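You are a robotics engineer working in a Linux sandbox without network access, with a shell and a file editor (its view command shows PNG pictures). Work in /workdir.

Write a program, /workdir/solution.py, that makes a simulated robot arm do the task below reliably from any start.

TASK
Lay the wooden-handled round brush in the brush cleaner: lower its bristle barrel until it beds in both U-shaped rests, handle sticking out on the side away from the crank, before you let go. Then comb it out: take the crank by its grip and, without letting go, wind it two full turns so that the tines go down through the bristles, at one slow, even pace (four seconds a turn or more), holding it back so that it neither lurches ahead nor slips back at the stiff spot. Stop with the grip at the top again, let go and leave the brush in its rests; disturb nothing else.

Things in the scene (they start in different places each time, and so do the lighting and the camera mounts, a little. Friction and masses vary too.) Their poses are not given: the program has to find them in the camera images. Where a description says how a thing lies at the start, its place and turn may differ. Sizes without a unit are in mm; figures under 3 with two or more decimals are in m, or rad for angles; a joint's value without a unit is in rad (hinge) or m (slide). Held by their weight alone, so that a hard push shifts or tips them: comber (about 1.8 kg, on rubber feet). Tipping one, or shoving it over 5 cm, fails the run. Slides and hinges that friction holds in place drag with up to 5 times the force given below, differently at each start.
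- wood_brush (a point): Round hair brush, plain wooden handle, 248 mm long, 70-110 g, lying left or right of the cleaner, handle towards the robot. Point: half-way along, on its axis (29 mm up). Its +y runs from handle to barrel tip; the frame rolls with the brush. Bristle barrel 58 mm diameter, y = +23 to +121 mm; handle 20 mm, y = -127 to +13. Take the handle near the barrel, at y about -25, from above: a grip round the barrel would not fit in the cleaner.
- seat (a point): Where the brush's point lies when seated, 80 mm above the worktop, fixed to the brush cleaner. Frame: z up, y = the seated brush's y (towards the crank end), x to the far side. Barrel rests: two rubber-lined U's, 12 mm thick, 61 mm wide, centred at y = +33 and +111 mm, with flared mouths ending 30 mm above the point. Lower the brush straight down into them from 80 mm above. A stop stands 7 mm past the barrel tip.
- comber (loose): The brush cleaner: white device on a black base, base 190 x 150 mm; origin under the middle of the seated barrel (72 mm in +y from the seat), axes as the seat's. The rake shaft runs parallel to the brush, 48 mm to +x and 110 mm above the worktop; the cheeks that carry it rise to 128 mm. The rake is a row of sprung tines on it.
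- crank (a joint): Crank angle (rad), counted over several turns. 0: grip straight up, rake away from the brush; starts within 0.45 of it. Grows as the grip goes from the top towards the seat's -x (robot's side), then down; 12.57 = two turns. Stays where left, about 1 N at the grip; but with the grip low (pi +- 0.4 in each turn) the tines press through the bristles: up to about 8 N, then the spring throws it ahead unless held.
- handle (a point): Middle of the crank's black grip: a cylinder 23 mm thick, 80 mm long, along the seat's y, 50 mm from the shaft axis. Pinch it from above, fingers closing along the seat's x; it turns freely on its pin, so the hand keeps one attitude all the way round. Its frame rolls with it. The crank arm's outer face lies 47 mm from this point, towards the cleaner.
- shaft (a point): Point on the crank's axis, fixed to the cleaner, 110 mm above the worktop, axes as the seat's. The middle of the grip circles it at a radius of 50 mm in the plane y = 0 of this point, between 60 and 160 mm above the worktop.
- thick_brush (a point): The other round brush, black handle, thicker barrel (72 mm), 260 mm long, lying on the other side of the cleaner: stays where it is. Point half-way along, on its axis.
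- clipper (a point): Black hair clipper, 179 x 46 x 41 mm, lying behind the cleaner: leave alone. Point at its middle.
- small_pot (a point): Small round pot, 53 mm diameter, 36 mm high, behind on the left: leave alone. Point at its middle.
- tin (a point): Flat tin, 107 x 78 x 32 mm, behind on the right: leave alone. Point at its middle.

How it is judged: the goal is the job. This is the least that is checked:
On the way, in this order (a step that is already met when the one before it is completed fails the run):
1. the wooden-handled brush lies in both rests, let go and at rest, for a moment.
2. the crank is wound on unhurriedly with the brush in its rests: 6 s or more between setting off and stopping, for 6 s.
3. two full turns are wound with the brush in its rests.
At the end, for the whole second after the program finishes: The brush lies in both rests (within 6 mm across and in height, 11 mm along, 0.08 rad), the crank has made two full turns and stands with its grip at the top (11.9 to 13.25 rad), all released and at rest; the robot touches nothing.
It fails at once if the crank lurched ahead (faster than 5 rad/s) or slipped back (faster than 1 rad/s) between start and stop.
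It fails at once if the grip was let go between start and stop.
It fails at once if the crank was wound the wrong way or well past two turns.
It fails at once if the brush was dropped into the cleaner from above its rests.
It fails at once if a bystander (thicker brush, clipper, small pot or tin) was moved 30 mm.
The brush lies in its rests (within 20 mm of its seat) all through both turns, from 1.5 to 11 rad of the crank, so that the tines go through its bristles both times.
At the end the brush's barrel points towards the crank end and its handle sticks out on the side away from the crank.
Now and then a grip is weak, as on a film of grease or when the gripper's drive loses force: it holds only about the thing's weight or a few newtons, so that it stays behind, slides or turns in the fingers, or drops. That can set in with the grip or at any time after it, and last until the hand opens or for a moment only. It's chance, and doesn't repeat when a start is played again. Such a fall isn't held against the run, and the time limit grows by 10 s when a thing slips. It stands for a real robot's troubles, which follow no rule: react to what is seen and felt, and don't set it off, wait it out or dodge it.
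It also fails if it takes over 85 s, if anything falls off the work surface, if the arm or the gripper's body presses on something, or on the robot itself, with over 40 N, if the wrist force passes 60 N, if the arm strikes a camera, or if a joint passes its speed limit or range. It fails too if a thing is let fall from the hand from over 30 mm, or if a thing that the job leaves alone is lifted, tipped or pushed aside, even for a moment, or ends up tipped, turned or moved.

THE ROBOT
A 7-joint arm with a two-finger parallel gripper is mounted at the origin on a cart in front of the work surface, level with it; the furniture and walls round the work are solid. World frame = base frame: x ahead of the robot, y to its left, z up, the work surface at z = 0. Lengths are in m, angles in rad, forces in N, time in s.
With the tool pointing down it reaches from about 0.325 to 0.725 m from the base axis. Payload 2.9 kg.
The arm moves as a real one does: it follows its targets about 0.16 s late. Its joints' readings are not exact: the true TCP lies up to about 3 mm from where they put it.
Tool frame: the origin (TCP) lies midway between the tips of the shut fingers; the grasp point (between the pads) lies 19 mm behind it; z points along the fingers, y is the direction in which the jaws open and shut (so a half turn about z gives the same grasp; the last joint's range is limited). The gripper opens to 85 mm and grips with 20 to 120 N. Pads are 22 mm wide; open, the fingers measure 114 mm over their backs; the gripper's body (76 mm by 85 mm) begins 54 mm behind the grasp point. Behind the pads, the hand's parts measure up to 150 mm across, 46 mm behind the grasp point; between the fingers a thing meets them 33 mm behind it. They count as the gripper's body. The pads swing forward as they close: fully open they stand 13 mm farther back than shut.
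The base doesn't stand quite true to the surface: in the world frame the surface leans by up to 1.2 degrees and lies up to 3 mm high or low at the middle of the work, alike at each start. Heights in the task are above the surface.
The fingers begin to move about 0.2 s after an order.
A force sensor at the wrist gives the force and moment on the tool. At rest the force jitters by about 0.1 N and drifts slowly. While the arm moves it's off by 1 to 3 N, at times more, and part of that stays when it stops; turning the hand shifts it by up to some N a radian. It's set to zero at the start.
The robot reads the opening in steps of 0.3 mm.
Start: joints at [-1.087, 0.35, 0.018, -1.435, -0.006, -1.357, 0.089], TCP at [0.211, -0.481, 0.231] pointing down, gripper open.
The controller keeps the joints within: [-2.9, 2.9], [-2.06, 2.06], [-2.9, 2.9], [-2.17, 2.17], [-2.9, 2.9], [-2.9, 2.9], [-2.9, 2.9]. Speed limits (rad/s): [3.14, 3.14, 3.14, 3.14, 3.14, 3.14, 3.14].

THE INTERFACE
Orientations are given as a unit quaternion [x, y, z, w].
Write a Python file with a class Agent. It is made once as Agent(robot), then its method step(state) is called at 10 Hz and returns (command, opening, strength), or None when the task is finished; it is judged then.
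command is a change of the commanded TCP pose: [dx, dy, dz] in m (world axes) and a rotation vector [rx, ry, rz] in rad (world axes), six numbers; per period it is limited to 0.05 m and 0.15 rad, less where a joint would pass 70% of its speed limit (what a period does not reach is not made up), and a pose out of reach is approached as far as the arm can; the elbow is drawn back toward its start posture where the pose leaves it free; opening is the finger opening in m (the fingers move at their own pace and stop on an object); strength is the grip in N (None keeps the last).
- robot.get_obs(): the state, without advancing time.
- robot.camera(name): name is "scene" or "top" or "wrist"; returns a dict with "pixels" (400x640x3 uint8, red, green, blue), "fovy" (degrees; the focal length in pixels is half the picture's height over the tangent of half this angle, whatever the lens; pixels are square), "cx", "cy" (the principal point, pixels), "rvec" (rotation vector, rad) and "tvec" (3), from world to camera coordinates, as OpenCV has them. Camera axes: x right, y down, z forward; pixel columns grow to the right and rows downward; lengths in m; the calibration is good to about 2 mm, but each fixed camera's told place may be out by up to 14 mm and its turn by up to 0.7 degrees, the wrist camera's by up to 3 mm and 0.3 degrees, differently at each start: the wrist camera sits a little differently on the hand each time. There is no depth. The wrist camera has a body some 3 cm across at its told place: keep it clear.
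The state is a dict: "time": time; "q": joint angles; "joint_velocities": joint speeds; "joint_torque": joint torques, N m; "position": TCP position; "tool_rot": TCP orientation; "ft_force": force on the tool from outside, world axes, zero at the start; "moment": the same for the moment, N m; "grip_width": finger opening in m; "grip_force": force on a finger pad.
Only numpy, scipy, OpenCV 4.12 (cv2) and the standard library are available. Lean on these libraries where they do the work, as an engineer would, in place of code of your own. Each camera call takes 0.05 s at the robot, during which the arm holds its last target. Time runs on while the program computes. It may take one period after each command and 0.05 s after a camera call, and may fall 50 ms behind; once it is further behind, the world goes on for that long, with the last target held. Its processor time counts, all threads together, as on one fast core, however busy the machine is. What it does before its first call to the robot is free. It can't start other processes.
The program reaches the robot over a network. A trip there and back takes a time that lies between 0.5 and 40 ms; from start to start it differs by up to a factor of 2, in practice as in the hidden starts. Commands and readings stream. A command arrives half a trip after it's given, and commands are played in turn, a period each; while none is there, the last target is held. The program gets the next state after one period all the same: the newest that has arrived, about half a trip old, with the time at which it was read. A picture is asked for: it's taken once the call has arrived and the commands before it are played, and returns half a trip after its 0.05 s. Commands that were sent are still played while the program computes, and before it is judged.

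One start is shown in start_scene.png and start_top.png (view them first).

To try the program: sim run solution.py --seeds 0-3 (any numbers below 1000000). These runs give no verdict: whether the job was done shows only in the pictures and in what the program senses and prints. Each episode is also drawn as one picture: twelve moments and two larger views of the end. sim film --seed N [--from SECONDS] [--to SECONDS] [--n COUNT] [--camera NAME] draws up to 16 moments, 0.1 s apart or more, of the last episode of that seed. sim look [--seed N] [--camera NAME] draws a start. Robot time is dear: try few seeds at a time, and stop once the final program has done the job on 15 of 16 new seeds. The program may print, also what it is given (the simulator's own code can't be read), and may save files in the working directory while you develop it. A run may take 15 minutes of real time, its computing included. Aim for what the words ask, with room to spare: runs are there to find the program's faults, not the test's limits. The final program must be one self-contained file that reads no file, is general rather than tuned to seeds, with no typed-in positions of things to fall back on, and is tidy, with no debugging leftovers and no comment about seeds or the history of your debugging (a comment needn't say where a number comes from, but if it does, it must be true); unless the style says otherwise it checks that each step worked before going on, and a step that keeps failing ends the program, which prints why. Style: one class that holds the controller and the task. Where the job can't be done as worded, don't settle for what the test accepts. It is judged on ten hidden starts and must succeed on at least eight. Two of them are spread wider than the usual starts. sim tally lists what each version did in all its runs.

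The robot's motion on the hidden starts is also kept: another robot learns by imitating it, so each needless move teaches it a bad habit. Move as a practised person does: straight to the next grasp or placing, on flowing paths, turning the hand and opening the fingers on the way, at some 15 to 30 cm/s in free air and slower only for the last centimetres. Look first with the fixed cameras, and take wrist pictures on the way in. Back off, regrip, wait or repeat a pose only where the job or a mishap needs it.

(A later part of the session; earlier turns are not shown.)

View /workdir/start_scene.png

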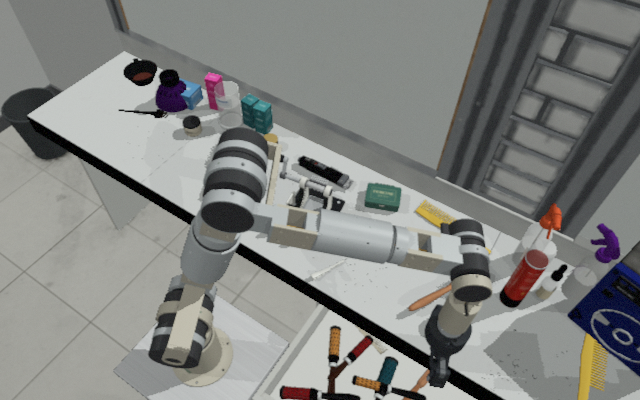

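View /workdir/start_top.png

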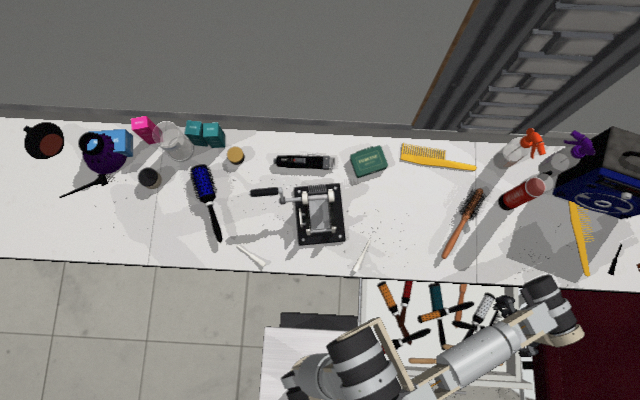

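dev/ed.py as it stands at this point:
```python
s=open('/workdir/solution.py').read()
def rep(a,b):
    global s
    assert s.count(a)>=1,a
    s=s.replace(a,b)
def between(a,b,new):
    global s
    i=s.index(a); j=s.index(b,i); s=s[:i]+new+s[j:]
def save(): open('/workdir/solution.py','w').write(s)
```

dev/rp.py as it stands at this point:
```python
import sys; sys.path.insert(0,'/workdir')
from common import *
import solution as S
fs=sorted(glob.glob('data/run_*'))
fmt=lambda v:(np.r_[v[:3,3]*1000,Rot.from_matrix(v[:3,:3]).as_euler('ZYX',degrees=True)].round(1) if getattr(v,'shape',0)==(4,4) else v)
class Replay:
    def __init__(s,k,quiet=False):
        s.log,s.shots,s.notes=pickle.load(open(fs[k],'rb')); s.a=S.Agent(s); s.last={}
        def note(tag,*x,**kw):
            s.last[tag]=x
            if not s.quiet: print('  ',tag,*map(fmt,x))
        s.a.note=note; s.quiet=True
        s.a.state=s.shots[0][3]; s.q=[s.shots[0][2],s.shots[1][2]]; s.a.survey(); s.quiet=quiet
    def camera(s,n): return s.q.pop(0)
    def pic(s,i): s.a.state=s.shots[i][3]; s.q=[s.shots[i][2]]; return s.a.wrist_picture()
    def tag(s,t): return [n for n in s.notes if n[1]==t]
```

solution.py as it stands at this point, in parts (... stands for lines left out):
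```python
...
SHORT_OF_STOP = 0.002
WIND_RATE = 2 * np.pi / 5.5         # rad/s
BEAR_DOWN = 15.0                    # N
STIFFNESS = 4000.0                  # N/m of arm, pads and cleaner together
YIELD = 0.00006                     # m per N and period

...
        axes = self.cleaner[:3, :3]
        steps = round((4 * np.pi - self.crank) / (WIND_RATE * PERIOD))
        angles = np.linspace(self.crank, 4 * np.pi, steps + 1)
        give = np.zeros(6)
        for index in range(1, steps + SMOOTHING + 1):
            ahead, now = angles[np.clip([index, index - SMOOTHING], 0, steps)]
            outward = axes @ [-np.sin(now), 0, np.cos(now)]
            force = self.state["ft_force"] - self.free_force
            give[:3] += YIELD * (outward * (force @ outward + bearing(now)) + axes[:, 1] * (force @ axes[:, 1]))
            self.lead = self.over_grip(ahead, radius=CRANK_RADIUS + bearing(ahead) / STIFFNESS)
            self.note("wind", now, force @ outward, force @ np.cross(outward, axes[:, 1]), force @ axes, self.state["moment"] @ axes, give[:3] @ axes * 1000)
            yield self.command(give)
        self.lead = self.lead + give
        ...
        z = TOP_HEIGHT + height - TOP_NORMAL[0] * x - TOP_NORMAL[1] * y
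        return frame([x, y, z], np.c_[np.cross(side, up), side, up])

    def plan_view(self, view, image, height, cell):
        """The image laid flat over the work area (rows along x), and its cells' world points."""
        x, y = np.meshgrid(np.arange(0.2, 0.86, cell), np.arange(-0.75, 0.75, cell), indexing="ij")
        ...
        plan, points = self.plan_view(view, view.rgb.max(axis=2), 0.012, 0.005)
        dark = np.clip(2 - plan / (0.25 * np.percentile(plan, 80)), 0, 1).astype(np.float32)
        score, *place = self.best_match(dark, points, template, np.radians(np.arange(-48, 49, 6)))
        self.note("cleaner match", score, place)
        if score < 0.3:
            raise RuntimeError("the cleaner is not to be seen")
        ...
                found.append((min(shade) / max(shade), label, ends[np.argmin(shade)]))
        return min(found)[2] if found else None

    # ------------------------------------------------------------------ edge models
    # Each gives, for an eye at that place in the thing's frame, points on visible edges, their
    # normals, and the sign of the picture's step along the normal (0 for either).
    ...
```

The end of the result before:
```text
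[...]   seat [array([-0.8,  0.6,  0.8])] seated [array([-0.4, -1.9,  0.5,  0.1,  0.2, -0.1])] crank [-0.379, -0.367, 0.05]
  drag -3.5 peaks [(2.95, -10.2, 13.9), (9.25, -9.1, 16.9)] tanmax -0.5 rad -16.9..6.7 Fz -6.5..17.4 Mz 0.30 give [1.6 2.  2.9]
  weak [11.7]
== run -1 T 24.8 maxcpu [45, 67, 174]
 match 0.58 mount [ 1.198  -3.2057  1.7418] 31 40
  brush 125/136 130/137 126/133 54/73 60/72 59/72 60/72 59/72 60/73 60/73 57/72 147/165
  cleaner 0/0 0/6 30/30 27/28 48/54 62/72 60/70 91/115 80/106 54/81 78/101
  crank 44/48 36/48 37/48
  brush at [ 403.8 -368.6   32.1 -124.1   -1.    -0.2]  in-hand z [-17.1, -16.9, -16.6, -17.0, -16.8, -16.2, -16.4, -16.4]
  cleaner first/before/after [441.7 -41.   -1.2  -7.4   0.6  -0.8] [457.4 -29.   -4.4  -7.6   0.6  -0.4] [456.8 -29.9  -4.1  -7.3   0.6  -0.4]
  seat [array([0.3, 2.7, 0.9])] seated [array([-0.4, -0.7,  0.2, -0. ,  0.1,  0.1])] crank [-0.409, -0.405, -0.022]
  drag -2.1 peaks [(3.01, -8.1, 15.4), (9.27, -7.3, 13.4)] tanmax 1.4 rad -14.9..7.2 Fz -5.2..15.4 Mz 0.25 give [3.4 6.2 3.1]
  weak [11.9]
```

```bash
cd /workdir/dev; python3 show.py -4 w 2; python3 show.py -2 p 0 15; cd ..; mkdir -p dev/looks; for s in $(seq 100 139); do p=$(sim look --seed $s --camera top | awk '{print $2}'); mv $p dev/looks/top_$s.png; done; sim tally
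```

View /tmp/z.png

```text
11.86 th-0.37 rad  1.6 tan -1.6 [ 2.  -1.3  0.9] [-0.2 -0.4  0. ] [ 0.  -0.1  0.1] [667.1 109.2 132.1] w20.5 f98
12.06 th-0.37 rad  1.7 tan -2.8 [ 3.3 -1.2  0.6] [-0.2 -0.6  0. ] [ 0.1 -0.2  0.2] [666.9 109.2 132.2] w20.5 f98
12.26 th-0.25 rad  6.1 tan -3.1 [ 4.5 -0.4  5.1] [-0.1 -0.7  0. ] [ 0.3 -0.3  0.9] [662.7 109.5 133.3] w20.5 f98
12.46 th-0.03 rad  1.6 tan -2.9 [ 3.  -1.4  1.5] [-0.2 -0.5  0. ] [ 0.3 -0.4  1.3] [650.9 110.4 135.3] w20.5 f98
12.66 th0.20 rad -2.2 tan -2.8 [ 3.2 -2.5 -1.6] [-0.4 -0.5  0. ] [ 0.4 -0.7  1.1] [639.3 111.2 134.6] w20.5 f98
12.86 th0.43 rad -4.1 tan -2.4 [ 3.9 -2.7 -2.8] [-0.4 -0.7  0.2] [ 0.6 -1.   0.7] [629.1 112.2 131.8] w20.5 f98
13.06 th0.66 rad -3.0 tan -2.6 [ 3.9 -3.2 -0.8] [-0.5 -0.7  0.2] [ 0.8 -1.4  0.3] [619.8 112.8 126.6] w20.5 f98
13.26 th0.89 rad  0.2 tan -2.0 [ 1.1 -4.4  1.7] [-0.7 -0.2  0.2] [ 0.9 -1.8  0.2] [611.4 113.3 119. ] w20.5 f98
13.46 th1.12 rad  0.1 tan -2.9 [ 1.2 -3.7  2.6] [-0.6 -0.1  0.1] [ 0.9 -2.3  0.2] [604.4 113.6 109. ] w20.5 f98
13.66 th1.35 rad  1.6 tan -2.6 [-1.  -3.8  2.9] [-0.7  0.2  0.1] [ 0.7 -2.7  0.3] [600.6 113.8  99.5] w20.5 f98
13.86 th1.58 rad  3.8 tan -2.4 [-3.8 -4.4  2.4] [-0.7  0.6  0.1] [ 0.3 -3.3  0.3] [599.1 113.7  90.4] w20.5 f98
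14.06 th1.81 rad  4.1 tan -3.2 [-4.7 -3.8  2.1] [-0.7  0.6  0.1] [-0.2 -3.7  0.2] [599.3 113.6  78.8] w20.5 f98
14.26 th2.04 rad  1.4 tan -2.3 [-2.2 -3.7  1.4] [-0.7  0.4  0.1] [-0.7 -4.2  0. ] [602.  113.2  67.5] w20.5 f98
14.46 th2.26 rad -5.3 tan -2.1 [ 2.7 -4.7  5. ] [-1.  -0.5  0.2] [-0.7 -4.8  0. ] [608.1 112.7  55.7] w20.5 f99
14.66 th2.49 rad -5.9 tan -2.2 [ 1.8 -1.8  6. ] [-0.4 -0.4  0.2] [-0.9 -5.1 -0.2] [616.  111.9  47.1] w20.5 f99
14.86 th2.72 rad -7.1 tan -2.5 [ 0.6 -2.3  7.5] [-0.4 -0.1  0.2] [-1.1 -5.3 -0.8] [626.4 111.2  40.3] w20.5 f99
15.06 th2.95 rad-11.1 tan -9.1 [-6.8 -2.5 12.6] [-0.7  1.1  0. ] [-1.2 -5.5 -1.2] [633.9 111.7  35.6] w20.5 f100
15.26 th3.18 rad-12.8 tan -7.2 [-7.6 -2.2 12.5] [-0.7  1.3  0.1] [-1.2 -5.8 -1.4] [644.4 110.9  33.7] w20.5 f100
15.46 th3.41 rad-10.9 tan -1.5 [-4.3 -2.7 10.1] [-0.6  0.8  0.2] [-1.2 -6.1 -1.5] [657.2 109.2  35.6] w20.5 f99
15.66 th3.64 rad -5.9 tan -1.6 [-4.2 -2.   4.4] [-0.5  0.8  0.2] [-1.1 -6.3 -1.8] [666.9 108.7  38.8] w20.5 f99
15.86 th3.87 rad -0.7 tan -3.3 [-3.  -2.6 -1.7] [-0.5  0.5  0.1] [-0.8 -6.6 -2.2] [676.2 108.1  44.1] w20.5 f98
16.06 th4.10 rad  2.2 tan -4.1 [-0.6  0.6 -4.6] [0.1 0.  0.1] [-0.4 -6.7 -2.5] [686.  107.5  53.2] w20.5 f98
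16.26 th4.32 rad  2.7 tan -2.7 [ 1.5  0.9 -3.5] [ 0.1 -0.2 -0. ] [-0.1 -6.6 -2.6] [693.1 107.1  64. ] w20.5 f98
16.46 th4.55 rad  3.8 tan -3.1 [ 3.2  2.9 -3.7] [ 0.6 -0.6  0. ] [ 0.3 -6.4 -2.7] [696.7 106.9  74.8] w20.5 f98
16.66 th4.78 rad  4.4 tan -3.7 [ 4.7  4.5 -3.4] [ 0.8 -0.8  0.1] [ 0.9 -5.9 -2.7] [697.3 106.2  82.1] w20.5 f98
16.86 th5.01 rad  4.1 tan -4.4 [ 5.3  6.  -3. ] [ 1.1 -0.9  0.2] [ 1.3 -5.3 -2.6] [696.2 106.4  90.7] w20.5 f98
17.06 th5.24 rad  1.2 tan -3.2 [ 2.6  6.3 -2.2] [ 1.2 -0.4  0.2] [ 1.6 -4.5 -2.5] [694.  106.  102.9] w20.5 f98
17.26 th5.47 rad -0.7 tan -3.8 [ 2.1  4.5 -3.3] [ 0.8 -0.3  0.1] [ 1.6 -3.9 -2.5] [688.6 107.5 113.2] w20.5 f98
17.46 th5.70 rad  2.5 tan -3.9 [ 4.6  5.1 -0.1] [ 0.9 -0.8  0.2] [ 1.7 -3.3 -2.3] [680.2 108.5 122.4] w20.5 f98
17.66 th5.93 rad  3.6 tan -3.9 [4.9 4.  2. ] [ 0.8 -0.8  0.2] [ 1.8 -2.7 -2. ] [670.9 109.2 129.1] w20.5 f99
17.86 th6.16 rad  4.5 tan -3.4 [3.9 4.3 4.1] [ 0.6 -0.7  0.2] [ 1.9 -2.2 -1.5] [660.7 109.9 133.2] w20.5 f99
18.06 th6.39 rad  6.0 tan -3.8 [3.2 2.8 6.3] [ 0.5 -0.6  0.2] [ 1.9 -1.9 -0.8] [649.9 110.6 135.1] w20.5 f99
18.26 th6.61 rad  8.1 tan -4.6 [1.8 2.4 9.1] [ 0.3 -0.2  0.2] [ 1.6 -1.6  0.1] [638.9 111.3 134.4] w20.5 f99
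18.46 th6.84 rad  8.2 tan -4.2 [-0.8  2.2  9.2] [0.3 0.2 0.1] [ 1.1 -1.3  1.1] [627.1 112.  130.9] w20.5 f99
18.66 th7.07 rad  9.8 tan -3.6 [-4.4  1.4  9.5] [0.1 0.8 0.1] [ 0.4 -1.2  1.9] [616.1 112.6 124.3] w20.5 f99
18.86 th7.30 rad  8.4 tan -3.3 [-5.5  0.5  7.2] [0.  1.  0.1] [-0.5 -1.1  2.5] [607.3 113.  115.5] w20.5 f99
19.06 th7.53 rad  6.2 tan -3.2 [-4.9 -0.5  5. ] [-0.   0.9  0.1] [-1.2 -1.1  2.8] [601.1 113.2 105.1] w20.5 f99
19.26 th7.76 rad  5.2 tan -3.3 [-4.8 -1.   3.8] [-0.1  0.8  0.1] [-1.8 -1.2  2.9] [598.2 113.1  96.2] w20.5 f99
19.46 th7.99 rad  5.3 tan -3.3 [-5.6 -1.   2.5] [-0.1  1.   0. ] [-2.5 -1.4  2.9] [597.7 113.1  88. ] w20.5 f99
19.66 th8.22 rad  4.1 tan -3.5 [-5.1 -1.7  1.9] [-0.2  0.9 -0. ] [-3.1 -1.5  2.7] [599.1 113.   76.6] w20.5 f99
19.86 th8.45 rad  0.2 tan -2.4 [-1.5 -0.5  1.9] [-0.1  0.4  0. ] [-3.6 -1.6  2.4] [602.9 112.5  64.3] w20.5 f99
20.06 th8.67 rad -2.5 tan -2.2 [ 0.1 -0.   3.3] [-0.1 -0.1  0.2] [-4.  -1.6  2. ] [610.3 111.9  52.8] w20.5 f99
20.26 th8.90 rad -4.6 tan -2.0 [ 0.6 -1.   5. ] [-0.2 -0.1  0.2] [-4.4 -1.7  1.4] [618.9 111.2  44.6] w20.5 f99
20.46 th9.13 rad -7.1 tan -1.6 [0.5 0.2 7.3] [-0.   0.1  0.1] [-4.7 -1.7  0.5] [629.9 110.4  38.5] w20.5 f99
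20.66 th9.36 rad-10.1 tan -8.8 [-8.1 -2.6 10.7] [-0.6  1.4 -0. ] [-4.8 -1.9 -0. ] [636.9 110.8  35. ] w20.5 f100
20.86 th9.59 rad -9.3 tan -4.2 [-5.7 -1.1  8.5] [-0.2  1.   0.1] [-4.7 -2.1 -0.5] [649.3 109.1  35. ] w20.5 f99
21.06 th9.82 rad -2.8 tan -1.0 [-2.  -0.6  2.2] [-0.1  0.3  0.1] [-4.4 -2.2 -1.2] [661.2 108.3  37.1] w20.5 f99
21.26 th10.05 rad  2.4 tan -3.3 [-1.3  0.1 -3.9] [0.  0.2 0.2] [-3.9 -2.2 -2.1] [671.1 107.7  41.4] w20.5 f98
21.46 th10.28 rad  4.5 tan -3.0 [ 1.4  0.8 -5.2] [ 0.1 -0.2  0.2] [-3.2 -2.1 -2.8] [682.1 107.   49.7] w20.5 f98
21.66 th10.51 rad  5.2 tan -3.4 [ 3.   0.7 -5.5] [ 0.2 -0.5  0.2] [-2.6 -2.  -3.2] [689.2 106.3  59.6] w20.5 f98
21.86 th10.73 rad  5.7 tan -3.1 [ 4.7  0.7 -4.4] [ 0.2 -0.7  0.3] [-1.9 -1.9 -3.4] [693.7 107.   70.2] w20.5 f98
22.06 th10.96 rad  5.2 tan -3.7 [ 5.1  1.4 -3.9] [ 0.3 -0.8  0.4] [-1.3 -1.8 -3.4] [695.6 107.1  79.5] w20.5 f98
22.26 th11.19 rad  4.8 tan -4.1 [ 5.5  1.6 -3.1] [ 0.3 -1.   0.5] [-0.7 -1.6 -3.3] [694.6 107.5  85.7] w20.5 f98
22.46 th11.42 rad  4.3 tan -3.6 [ 5.4  1.5 -1.5] [ 0.2 -1.   0.5] [-0.2 -1.4 -3.2] [693.  107.8  97.3] w20.5 f99
22.66 th11.65 rad  0.1 tan -3.0 [ 1.9 -0.6 -2.3] [-0.1 -0.3  0.4] [-0.2 -1.4 -3.1] [688.3 108.2 109.9] w20.5 f98
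22.86 th11.88 rad  1.1 tan -3.8 [ 3.6  0.5 -1.6] [ 0.1 -0.5  0.5] [-0.1 -1.2 -3.1] [680.4 108.8 120.6] w20.5 f99
23.06 th12.11 rad  2.5 tan -3.5 [4.2 0.9 0.7] [ 0.1 -0.7  0.5] [-0.  -1.2 -2.8] [670.9 109.5 128.1] w20.5 f99
23.26 th12.34 rad  4.3 tan -3.5 [4.4 0.7 3.4] [ 0.1 -0.7  0.6] [ 0.1 -1.1 -2.4] [661.  110.1 132.6] w20.5 f99
23.46 th12.57 rad  4.9 tan -3.9 [3.9 0.3 4.9] [-0.  -0.6  0.6] [ 0.2 -1.1 -1.8] [653.  110.7 134.5] w20.5 f99
version 1, dev/probe0.py: 2 runs, on seeds 0-1; peak wrist force 0 N, highest fall 0 mm, largest shift of a thing to be left alone 0 mm
version 2, dev/probe1.py: 1 runs, on seeds 0; peak wrist force 1 N, highest fall 0 mm, largest shift of a thing to be left alone 0 mm
version 3, dev/logged.py: 1 runs, on seeds 0; peak wrist force 13 N, highest fall 3 mm, largest shift of a thing to be left alone 41 mm
version 4, dev/logged.py: 1 runs, on seeds 0; peak wrist force 16 N, highest fall 0 mm, largest shift of a thing to be left alone 0 mm
version 5, dev/logged.py: 4 runs, on seeds 1-4; peak wrist force 17 N, highest fall 6 mm, largest shift of a thing to be left alone 0 mm
version 6, dev/logged.py: 4 runs, on seeds 1,3,5-6; peak wrist force 18 N, highest fall 0 mm, largest shift of a thing to be left alone 0 mm
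The program as it stands hasn't run.
```

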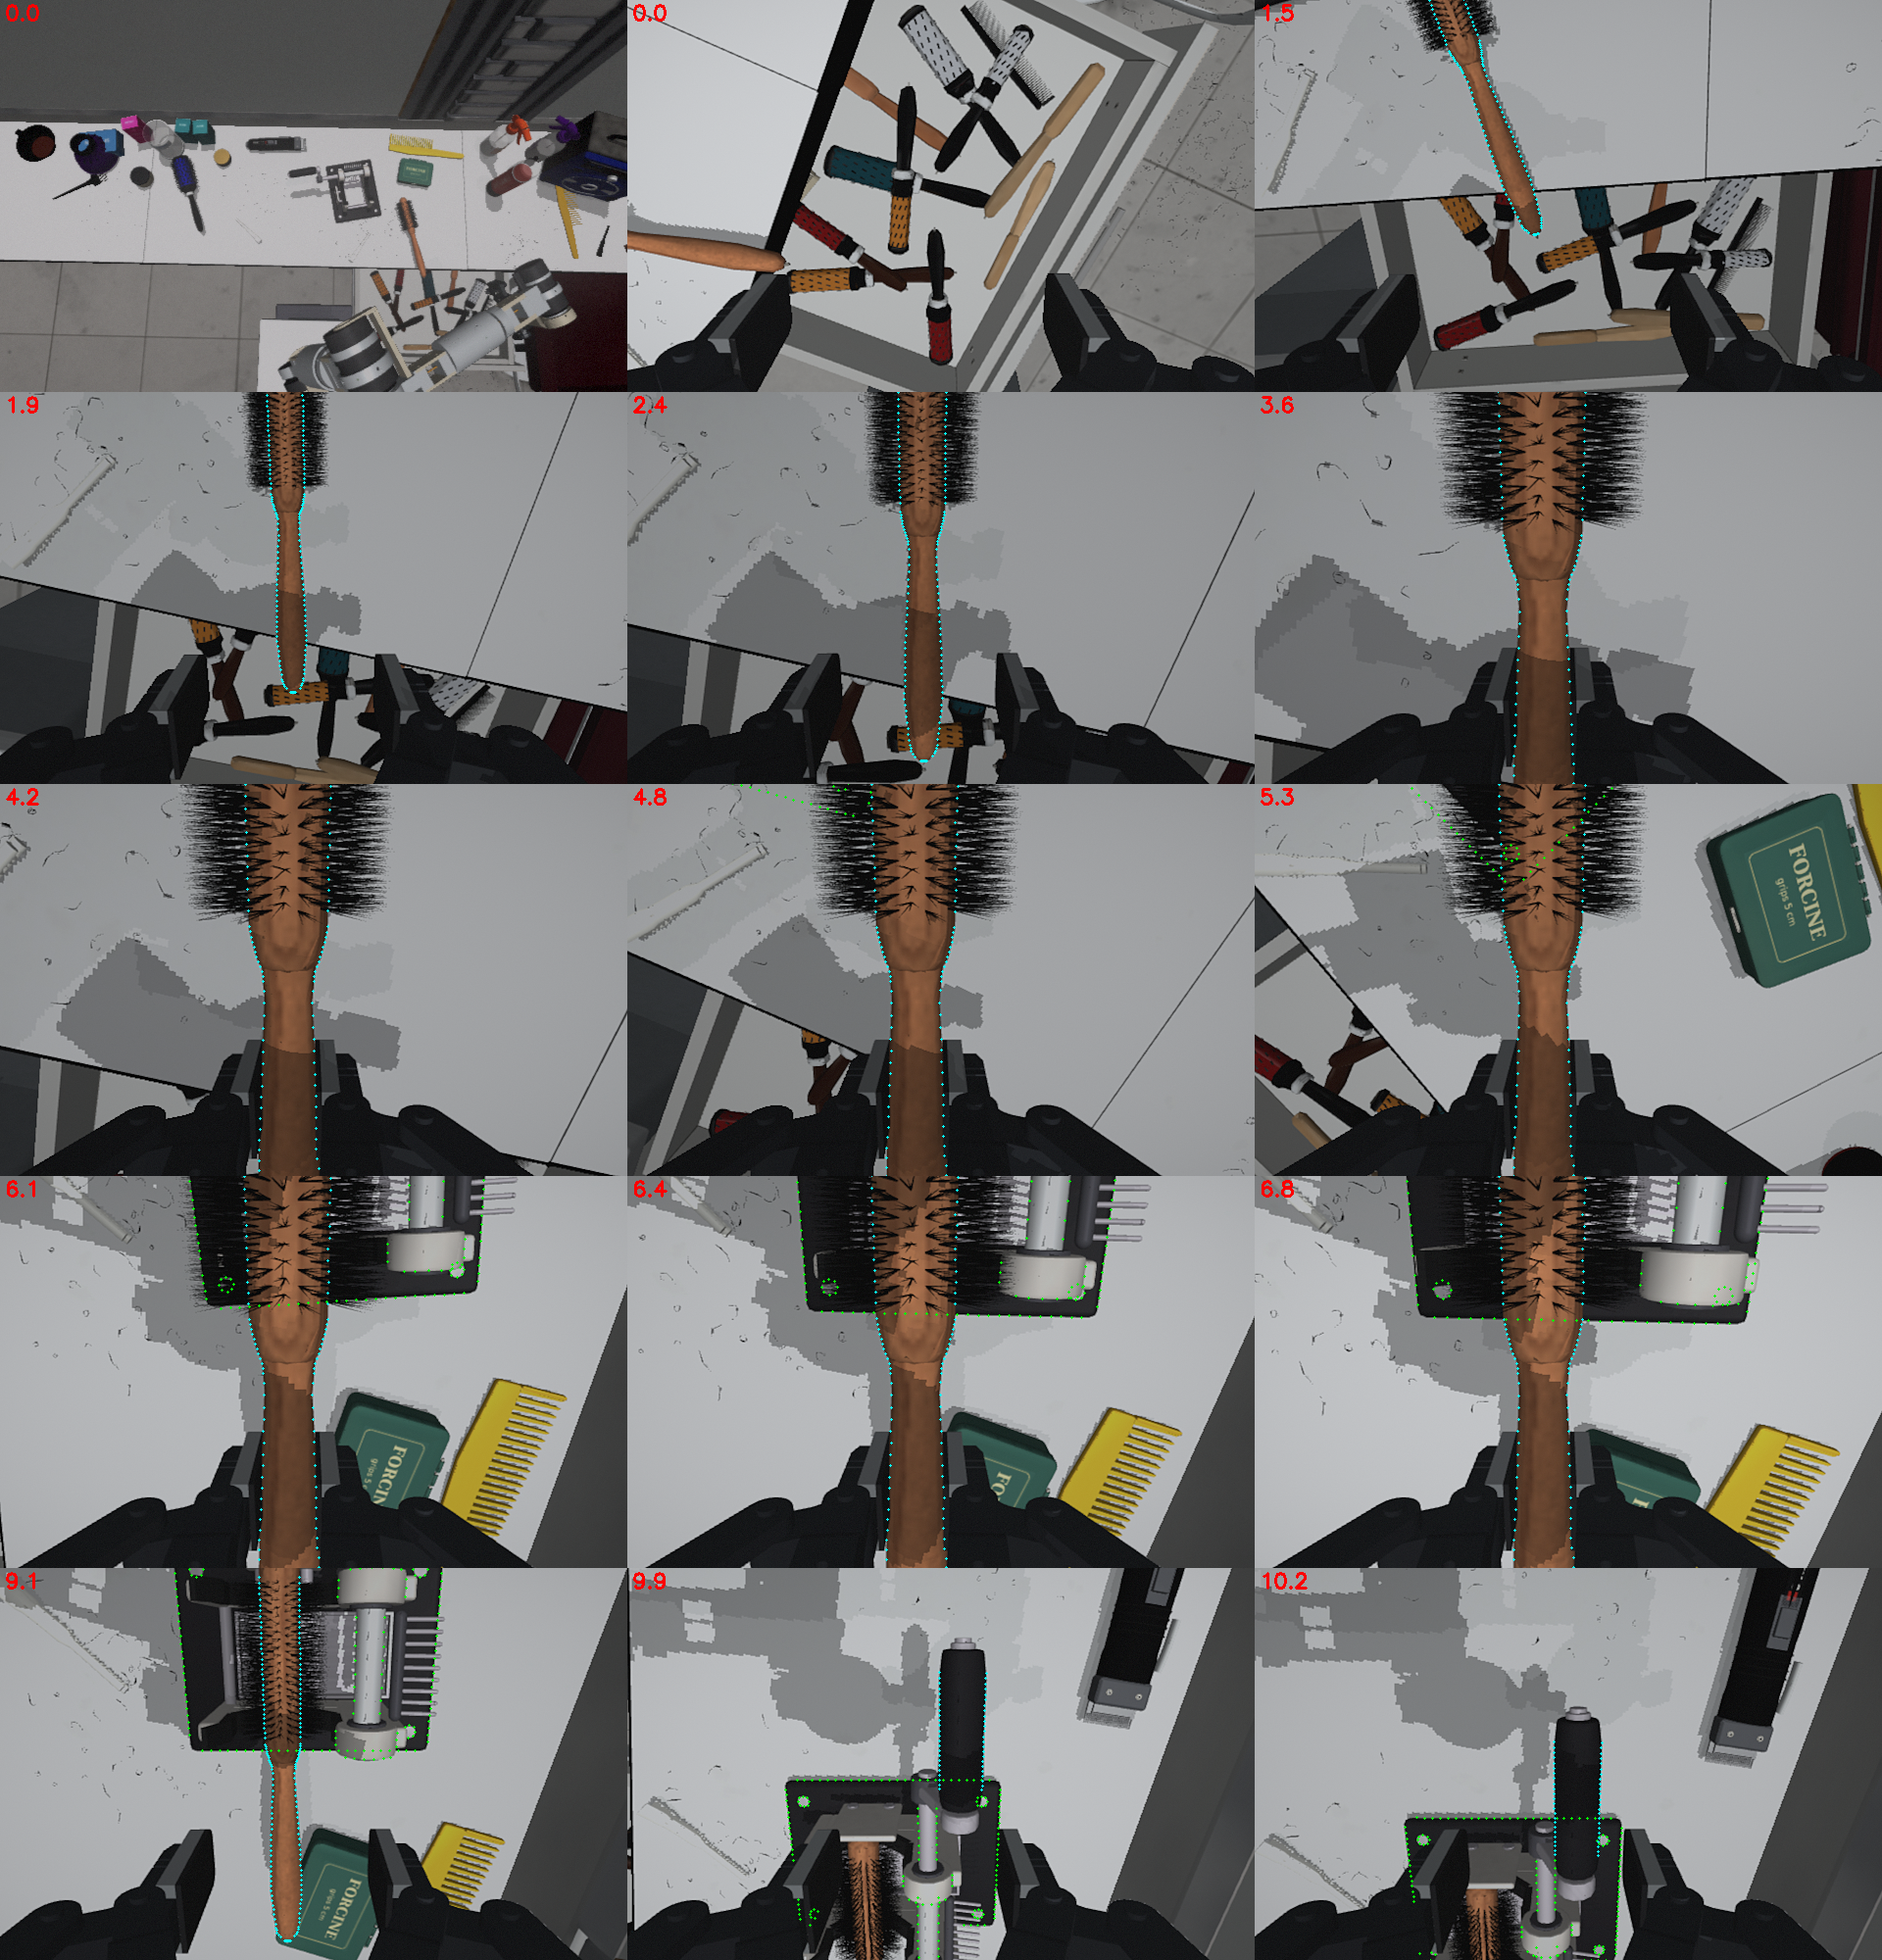

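```bash
cd /workdir/dev; python3 - <<'E'
from ed import *
between("    def plan_view","    # ------------------------------------------------------------------ edge models",'''    def plan_view(self, view, height, cell):
        """The picture laid flat over the work area (rows along x), and its cells' world points.

        Colours are relative to the worktop's.
        """
        x, y = np.meshgrid(np.arange(0.2, 0.86, cell), np.arange(-0.75, 0.75, cell), indexing="ij")
        points = np.dstack([x, y, TOP_HEIGHT + height - TOP_NORMAL[0] * x - TOP_NORMAL[1] * y])
        plan = self.sample(view.rgb, self.project(view, points))
        shown = plan[::4, ::4][plan[::4, ::4, 1] > 0]
        return plan / np.percentile(shown, 75, axis=0).astype(np.float32), points

    def find_cleaner(self, view):
        """Look for the base: a dark frame, light inside and around."""
        cell = 0.005
        plan, points = self.plan_view(view, 0.012, cell)
        light = np.minimum(plan.max(axis=2), 0.75)
        dx, dy = np.mgrid[-28:29, -28:29] * cell
        matches = []
        for yaw in np.radians(np.arange(-48, 49, 6)):
            x = np.cos(yaw) * dx + np.sin(yaw) * dy - BASE_CENTRE[0]
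            y = np.cos(yaw) * dy - np.sin(yaw) * dx
            beyond = np.maximum(abs(x) - BASE_HALF[0], abs(y) - BASE_HALF[1])
            rim, around = (beyond < 0) & (beyond > -0.02), (beyond > 0) & (beyond < 0.02)
            inside = (abs(x) < 0.045) & (abs(y) < 0.04)
            kernel = 0.7 * around / around.sum() + 0.3 * inside / inside.sum() - rim / rim.sum()
            score = cv2.filter2D(light, -1, kernel)
            best = np.unravel_index(score.argmax(), score.shape)
            matches.append((score[best], *points[best][:2], yaw))
        score, *place = max(matches)
        fit = self.fit(view, view.grey, self.base_edges, self.on_worktop(*place),
                       [0.01, 0.01, 1e-4, 1e-4, 1e-4, 0.1], (3, 2))
        self.note("cleaner match", score, fit.agree / fit.shown)
        if score < 0.2:
            raise RuntimeError("the cleaner is not to be seen")
        return fit.pose

    def find_brush(self, view):
        """Look for a long streak of wood colour with dark bristles beside one end."""
        cell = 0.003
        plan, points = self.plan_view(view, BARREL_RADIUS, cell)
        r, g, b = cv2.split(plan)
        wood = (r - b > 0.25 * g + 0.03) & (g - b > 0.15 * (r - b)) & (g - b < 0.6 * (r - b))
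        lines = cv2.HoughLinesP(wood.astype(np.uint8), 1, np.radians(1), 40,
                                minLineLength=0.15 / cell, maxLineGap=0.04 / cell)
        wood, dark = wood.astype(np.float32), np.clip(2 - 3 * g, 0, 1)
        zones = [       # image, places across and along the brush, weight
            (wood, [-0.004, 0, 0.004], np.linspace(-0.125, 0.128, 50), 0.6),
            (dark, [-0.019, 0.019], np.linspace(0.03, 0.112, 16), 0.4),
            (dark, [-0.019, 0.019], np.linspace(-0.03, 0.02, 10), -0.15),
            (wood, [-0.022, 0.022], np.linspace(-0.125, 0.128, 25), -0.3)]
        best, found = 0.55, None
        for line in np.reshape([] if lines is None else lines, (-1, 2, 2)):
            for ends in (line, line[::-1]):
                along = unit(ends[1] - ends[0])
                middles = ends.mean(axis=0) + np.outer(np.arange(-20, 21), along)
                score = 0
                for image, xs, ys, weight in zones:
                    spots = np.array(list(product(xs, ys))) / cell @ [[along[1], -along[0]], along]
                    score = score + weight * self.sample(image, middles[:, None] + spots).mean(axis=1)
                if score.max() > best:
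                    best = score.max()
                    y, x = points[0, 0, 1::-1] + cell * middles[score.argmax()]
                    found = self.on_worktop(x, y, np.arctan2(-along[1], along[0]), BARREL_RADIUS)
        self.note("brush match", best)
        return found

''')
between("            give[:3] += YIELD","            self.note(\"wind\"",'''            excess = force @ outward + bearing(now)
            stretch += YIELD * excess
            shift += YIELD * (0.5 * excess * outward + (force @ axes[:, 1]) * axes[:, 1])
            give = np.r_[shift + stretch * outward, 0, 0, 0]
            self.lead = self.over_grip(ahead, radius=CRANK_RADIUS + bearing(ahead) / STIFFNESS)
''')
rep("        give = np.zeros(6)\n        for index","        shift, stretch = np.zeros(3), 0.0       # of the circle's centre and of its radius\n        for index")
rep("STIFFNESS = 4000.0","STIFFNESS = 3500.0")
save()
E
cat > looks.py <<'E'
from rp import *
import time
base=Replay(1,True); a=base.a; d0=base.shots[0][2]; out=[]
items=[(f,dict(d0,pixels=cv2.imread(f)[:,:,::-1])) for f in sorted(glob.glob('looks/*.png'))]
for f,d in items:
    base.q=[d]; t=time.process_time(); v=a.picture('top'); c=a.find_cleaner(v); b=a.find_brush(v); dt=time.process_time()-t
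    print(f,np.round(base.last['cleaner match'],2),np.round(base.last['brush match'],2),fmt(c)[[0,1,3]],None if b is None else fmt(b)[[0,1,3]],'%.2f'%dt)
    im=d['pixels'][:,:,::-1].copy()
    cv2.polylines(im,[a.project(v,S.apply(c,[[-.08,-.075,.01],[.11,-.075,.01],[.11,.075,.01],[-.08,.075,.01]])).round().astype(np.int32)],True,(0,255,0))
    if b is not None:
        p=a.project(v,S.apply(b,[[0,-.127,0],[0,.131,0]])).round().astype(int); cv2.line(im,tuple(p[0].tolist()),tuple(p[1].tolist()),(255,255,0)); cv2.circle(im,tuple(p[1].tolist()),2,(0,0,255))
    out.append(im[115:305,135:535])
cv2.imwrite('/tmp/z.png',np.vstack([np.hstack(out[i:i+5]) for i in range(0,40,5)]))
for k in range(1,len(fs)):
    r=Replay(k,True); print(k,np.round(r.last['cleaner match'],2),np.round(r.last['brush match'],2),fmt(r.a.brush),fmt(r.tag('brush')[2][2][0]))
E
python3 looks.py
```

View /tmp/z.png

```text
looks/top_100.png [0.22 0.91] [0.86] [560.3  78.5   9.3] [418.3 314.9 -59.4] 0.08
looks/top_101.png [0.36 0.98] [0.94] [440.6  18.8  18.2] [390.5 449.3 -93.8] 0.08
looks/top_102.png [0.27 0.98] [0.9] [597.8 -69.5  -5.4] [482.1 233.4 -79. ] 0.07
looks/top_103.png [0.36 0.98] [0.95] [494.6  18.3  10.9] [554.  348.4 -96.9] 0.07
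looks/top_104.png [0.34 0.96] [0.96] [529.   32.5 -18.2] [ 467.1 -368.4 -102.1] 0.07
looks/top_105.png [0.37 0.99] [0.98] [493.4  10.4   1.2] [ 430.9 -435.6  -93.7] 0.07
looks/top_106.png [0.4  0.99] [0.97] [453.6  18.9  14.6] [ 563.   334.5 -114.7] 0.08
looks/top_107.png [0.37 0.98] [0.92] [487.7 -20.5 -16.3] [ 415.7 -384.5  -77.7] 0.07
looks/top_108.png [0.38 0.98] [0.95] [584.9  -2.3   4. ] [ 576.5  302.  -100.2] 0.07
looks/top_109.png [0.32 0.99] [0.98] [455.3  27.5  -5.8] [482.  412.5 -89.3] 0.07
looks/top_110.png [0.37 0.99] [0.9] [552.8  93.4  -2. ] [ 497. -393. -126.] 0.07
looks/top_111.png [0.46 0.98] [0.95] [ 420.6 -140.7    1. ] [ 630.6  279.8 -104.8] 0.07
looks/top_112.png [0.42 0.98] [0.92] [576.1 -21.2   2.5] [ 431.  -341.8  -94.2] 0.07
looks/top_113.png [0.29 0.99] [0.91] [598.5 -31.8  -4.6] [ 513.7 -373.4 -105.2] 0.07
looks/top_114.png [0.35 0.98] [0.97] [507.  -41.9  14.7] [527.  394.7 -93.4] 0.07
looks/top_115.png [0.38 0.98] [0.96] [574.9 -38.2   6.8] [ 433.7 -337.  -126.2] 0.07
looks/top_116.png [0.3  0.98] [0.78] [483.3  89.4   4. ] [ 572.8 -278.6  -51. ] 0.07
looks/top_117.png [0.39 0.95] [0.84] [482.8  70.   -6.3] [ 458.7  450.4 -121.8] 0.07
looks/top_118.png [0.35 0.98] [0.97] [477.5 110.4  -9.5] [ 555.6 -344.2  -76.8] 0.07
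looks/top_119.png [0.27 0.98] [0.97] [533.9   3.1  -8.4] [ 549.5 -355.5  -49.9] 0.07
looks/top_120.png [0.31 0.99] [0.96] [ 509.4 -132.7    4.7] [471.7 472.8 -46. ] 0.08
looks/top_121.png [0.28 0.86] [0.83] [610.4 -63.6  10.3] [ 557.9 -329.9 -121. ] 0.07
looks/top_122.png [0.26 0.98] [0.86] [533.2  24.9  16.5] [ 573.5 -367.2  -96. ] 0.07
looks/top_123.png [0.36 0.99] [0.96] [493.1  29.2 -11.7] [ 572.6 -417.1  -79.4] 0.07
looks/top_124.png [0.36 0.99] [0.9] [618.7  -5.7   0.2] [ 452.1  396.9 -106.5] 0.07
looks/top_125.png [0.26 0.98] [0.94] [552.6 -17.5  11.3] [ 483.5 -250.6  -88. ] 0.07
looks/top_126.png [0.37 0.96] [0.96] [511.8  33.6  15.7] [419.  331.5 -93.4] 0.07
looks/top_127.png [0.33 0.98] [0.92] [456.3  10.   12.7] [ 570.5 -264.4  -83.3] 0.08
looks/top_128.png [0.42 0.98] [0.93] [590.7 -84.9  -2.4] [ 587.5 -387.7 -112.8] 0.08
looks/top_129.png [0.37 0.98] [0.9] [498.8  66.   15. ] [ 530.  -376.3  -94.8] 0.07
looks/top_130.png [0.38 0.98] [0.94] [559.1 -23.4  -2.2] [524.4 441.  -59.1] 0.09
looks/top_131.png [0.33 0.97] [0.95] [595.9 -68.6 -13.8] [ 491.2 -363.4 -111.7] 0.10
looks/top_132.png [0.38 0.99] [0.96] [514.4 -67.4  11.4] [ 575.9  371.1 -135. ] 0.09
looks/top_133.png [0.3  0.98] [0.84] [501.9  90.2  -4.9] [ 462.2 -436.4  -96.2] 0.08
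looks/top_134.png [0.37 0.98] [0.91] [535.5  20.3   2.4] [ 483.  -272.6 -124.1] 0.08
looks/top_135.png [0.29 0.98] [0.89] [519.2  53.9  12.4] [512.2 332.  -70.2] 0.08
looks/top_136.png [0.26 0.98] [0.96] [449.3 -53.3 -13.7] [ 468.6 -345.7  -76.1] 0.08
looks/top_137.png [0.35 0.93] [0.92] [590.5 139.1 -11. ] [ 401.2  476.5 -109.1] 0.07
looks/top_138.png [0.26 0.98] [0.79] [541.2  47.9  -3.9] [ 534.6 -434.5 -106.3] 0.09
looks/top_139.png [0.36 0.98] [0.9] [429.3  48.7  -7.5] [ 462.6  291.7 -104.2] 0.07
1 [0.38 0.99] [0.98] [ 533.2 -448.3   31.9  -85.4   -0.7   -0.8] [ 528.9 -444.    34.9  -85.5   -0.6   -0.3]
2 [0.31 0.98] [0.98] [ 471.2 -423.6   32.4  -83.    -0.6   -0.8] [ 468.4 -410.4   36.8  -82.2   -0.6   -0. ]
3 [0.36 0.9 ] [0.96] [ 437.  -340.1   31.7  -93.5   -0.8   -0.7] [ 455.2 -350.7   31.1  -92.1   -0.7   -0.3]
4 [0.38 0.98] [0.97] [ 555.6  426.8   20.2 -104.8   -0.9   -0.5] [ 538.1  421.    22.4 -106.4   -0.9   -0.9]
5 [0.37 0.95] [0.95] [411.6 427.   22.1 -99.8  -0.9  -0.6] [ 419.6  413.4   24.2 -102.3   -0.8   -1.1]
6 [0.31 0.98] [0.98] [ 471.2 -423.6   32.4  -83.    -0.6   -0.8] [ 466.6 -410.3   32.5  -82.2   -0.6   -0.9]
7 [0.37 0.95] [0.95] [411.6 427.   22.1 -99.8  -0.9  -0.6] [ 416.7  414.    21.4 -102.3   -0.9   -0.5]
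8 [0.27 0.99] [0.93] [ 414.7 -321.    31.8  -75.1   -0.5   -0.9] [ 410.3 -313.6   31.3  -76.2   -0.5   -0.9]
9 [0.33 0.99] [0.81] [ 402.9 -368.    32.5 -128.1   -1.    -0.1] [ 403.8 -368.6   32.1 -124.1   -1.    -0.2]
```

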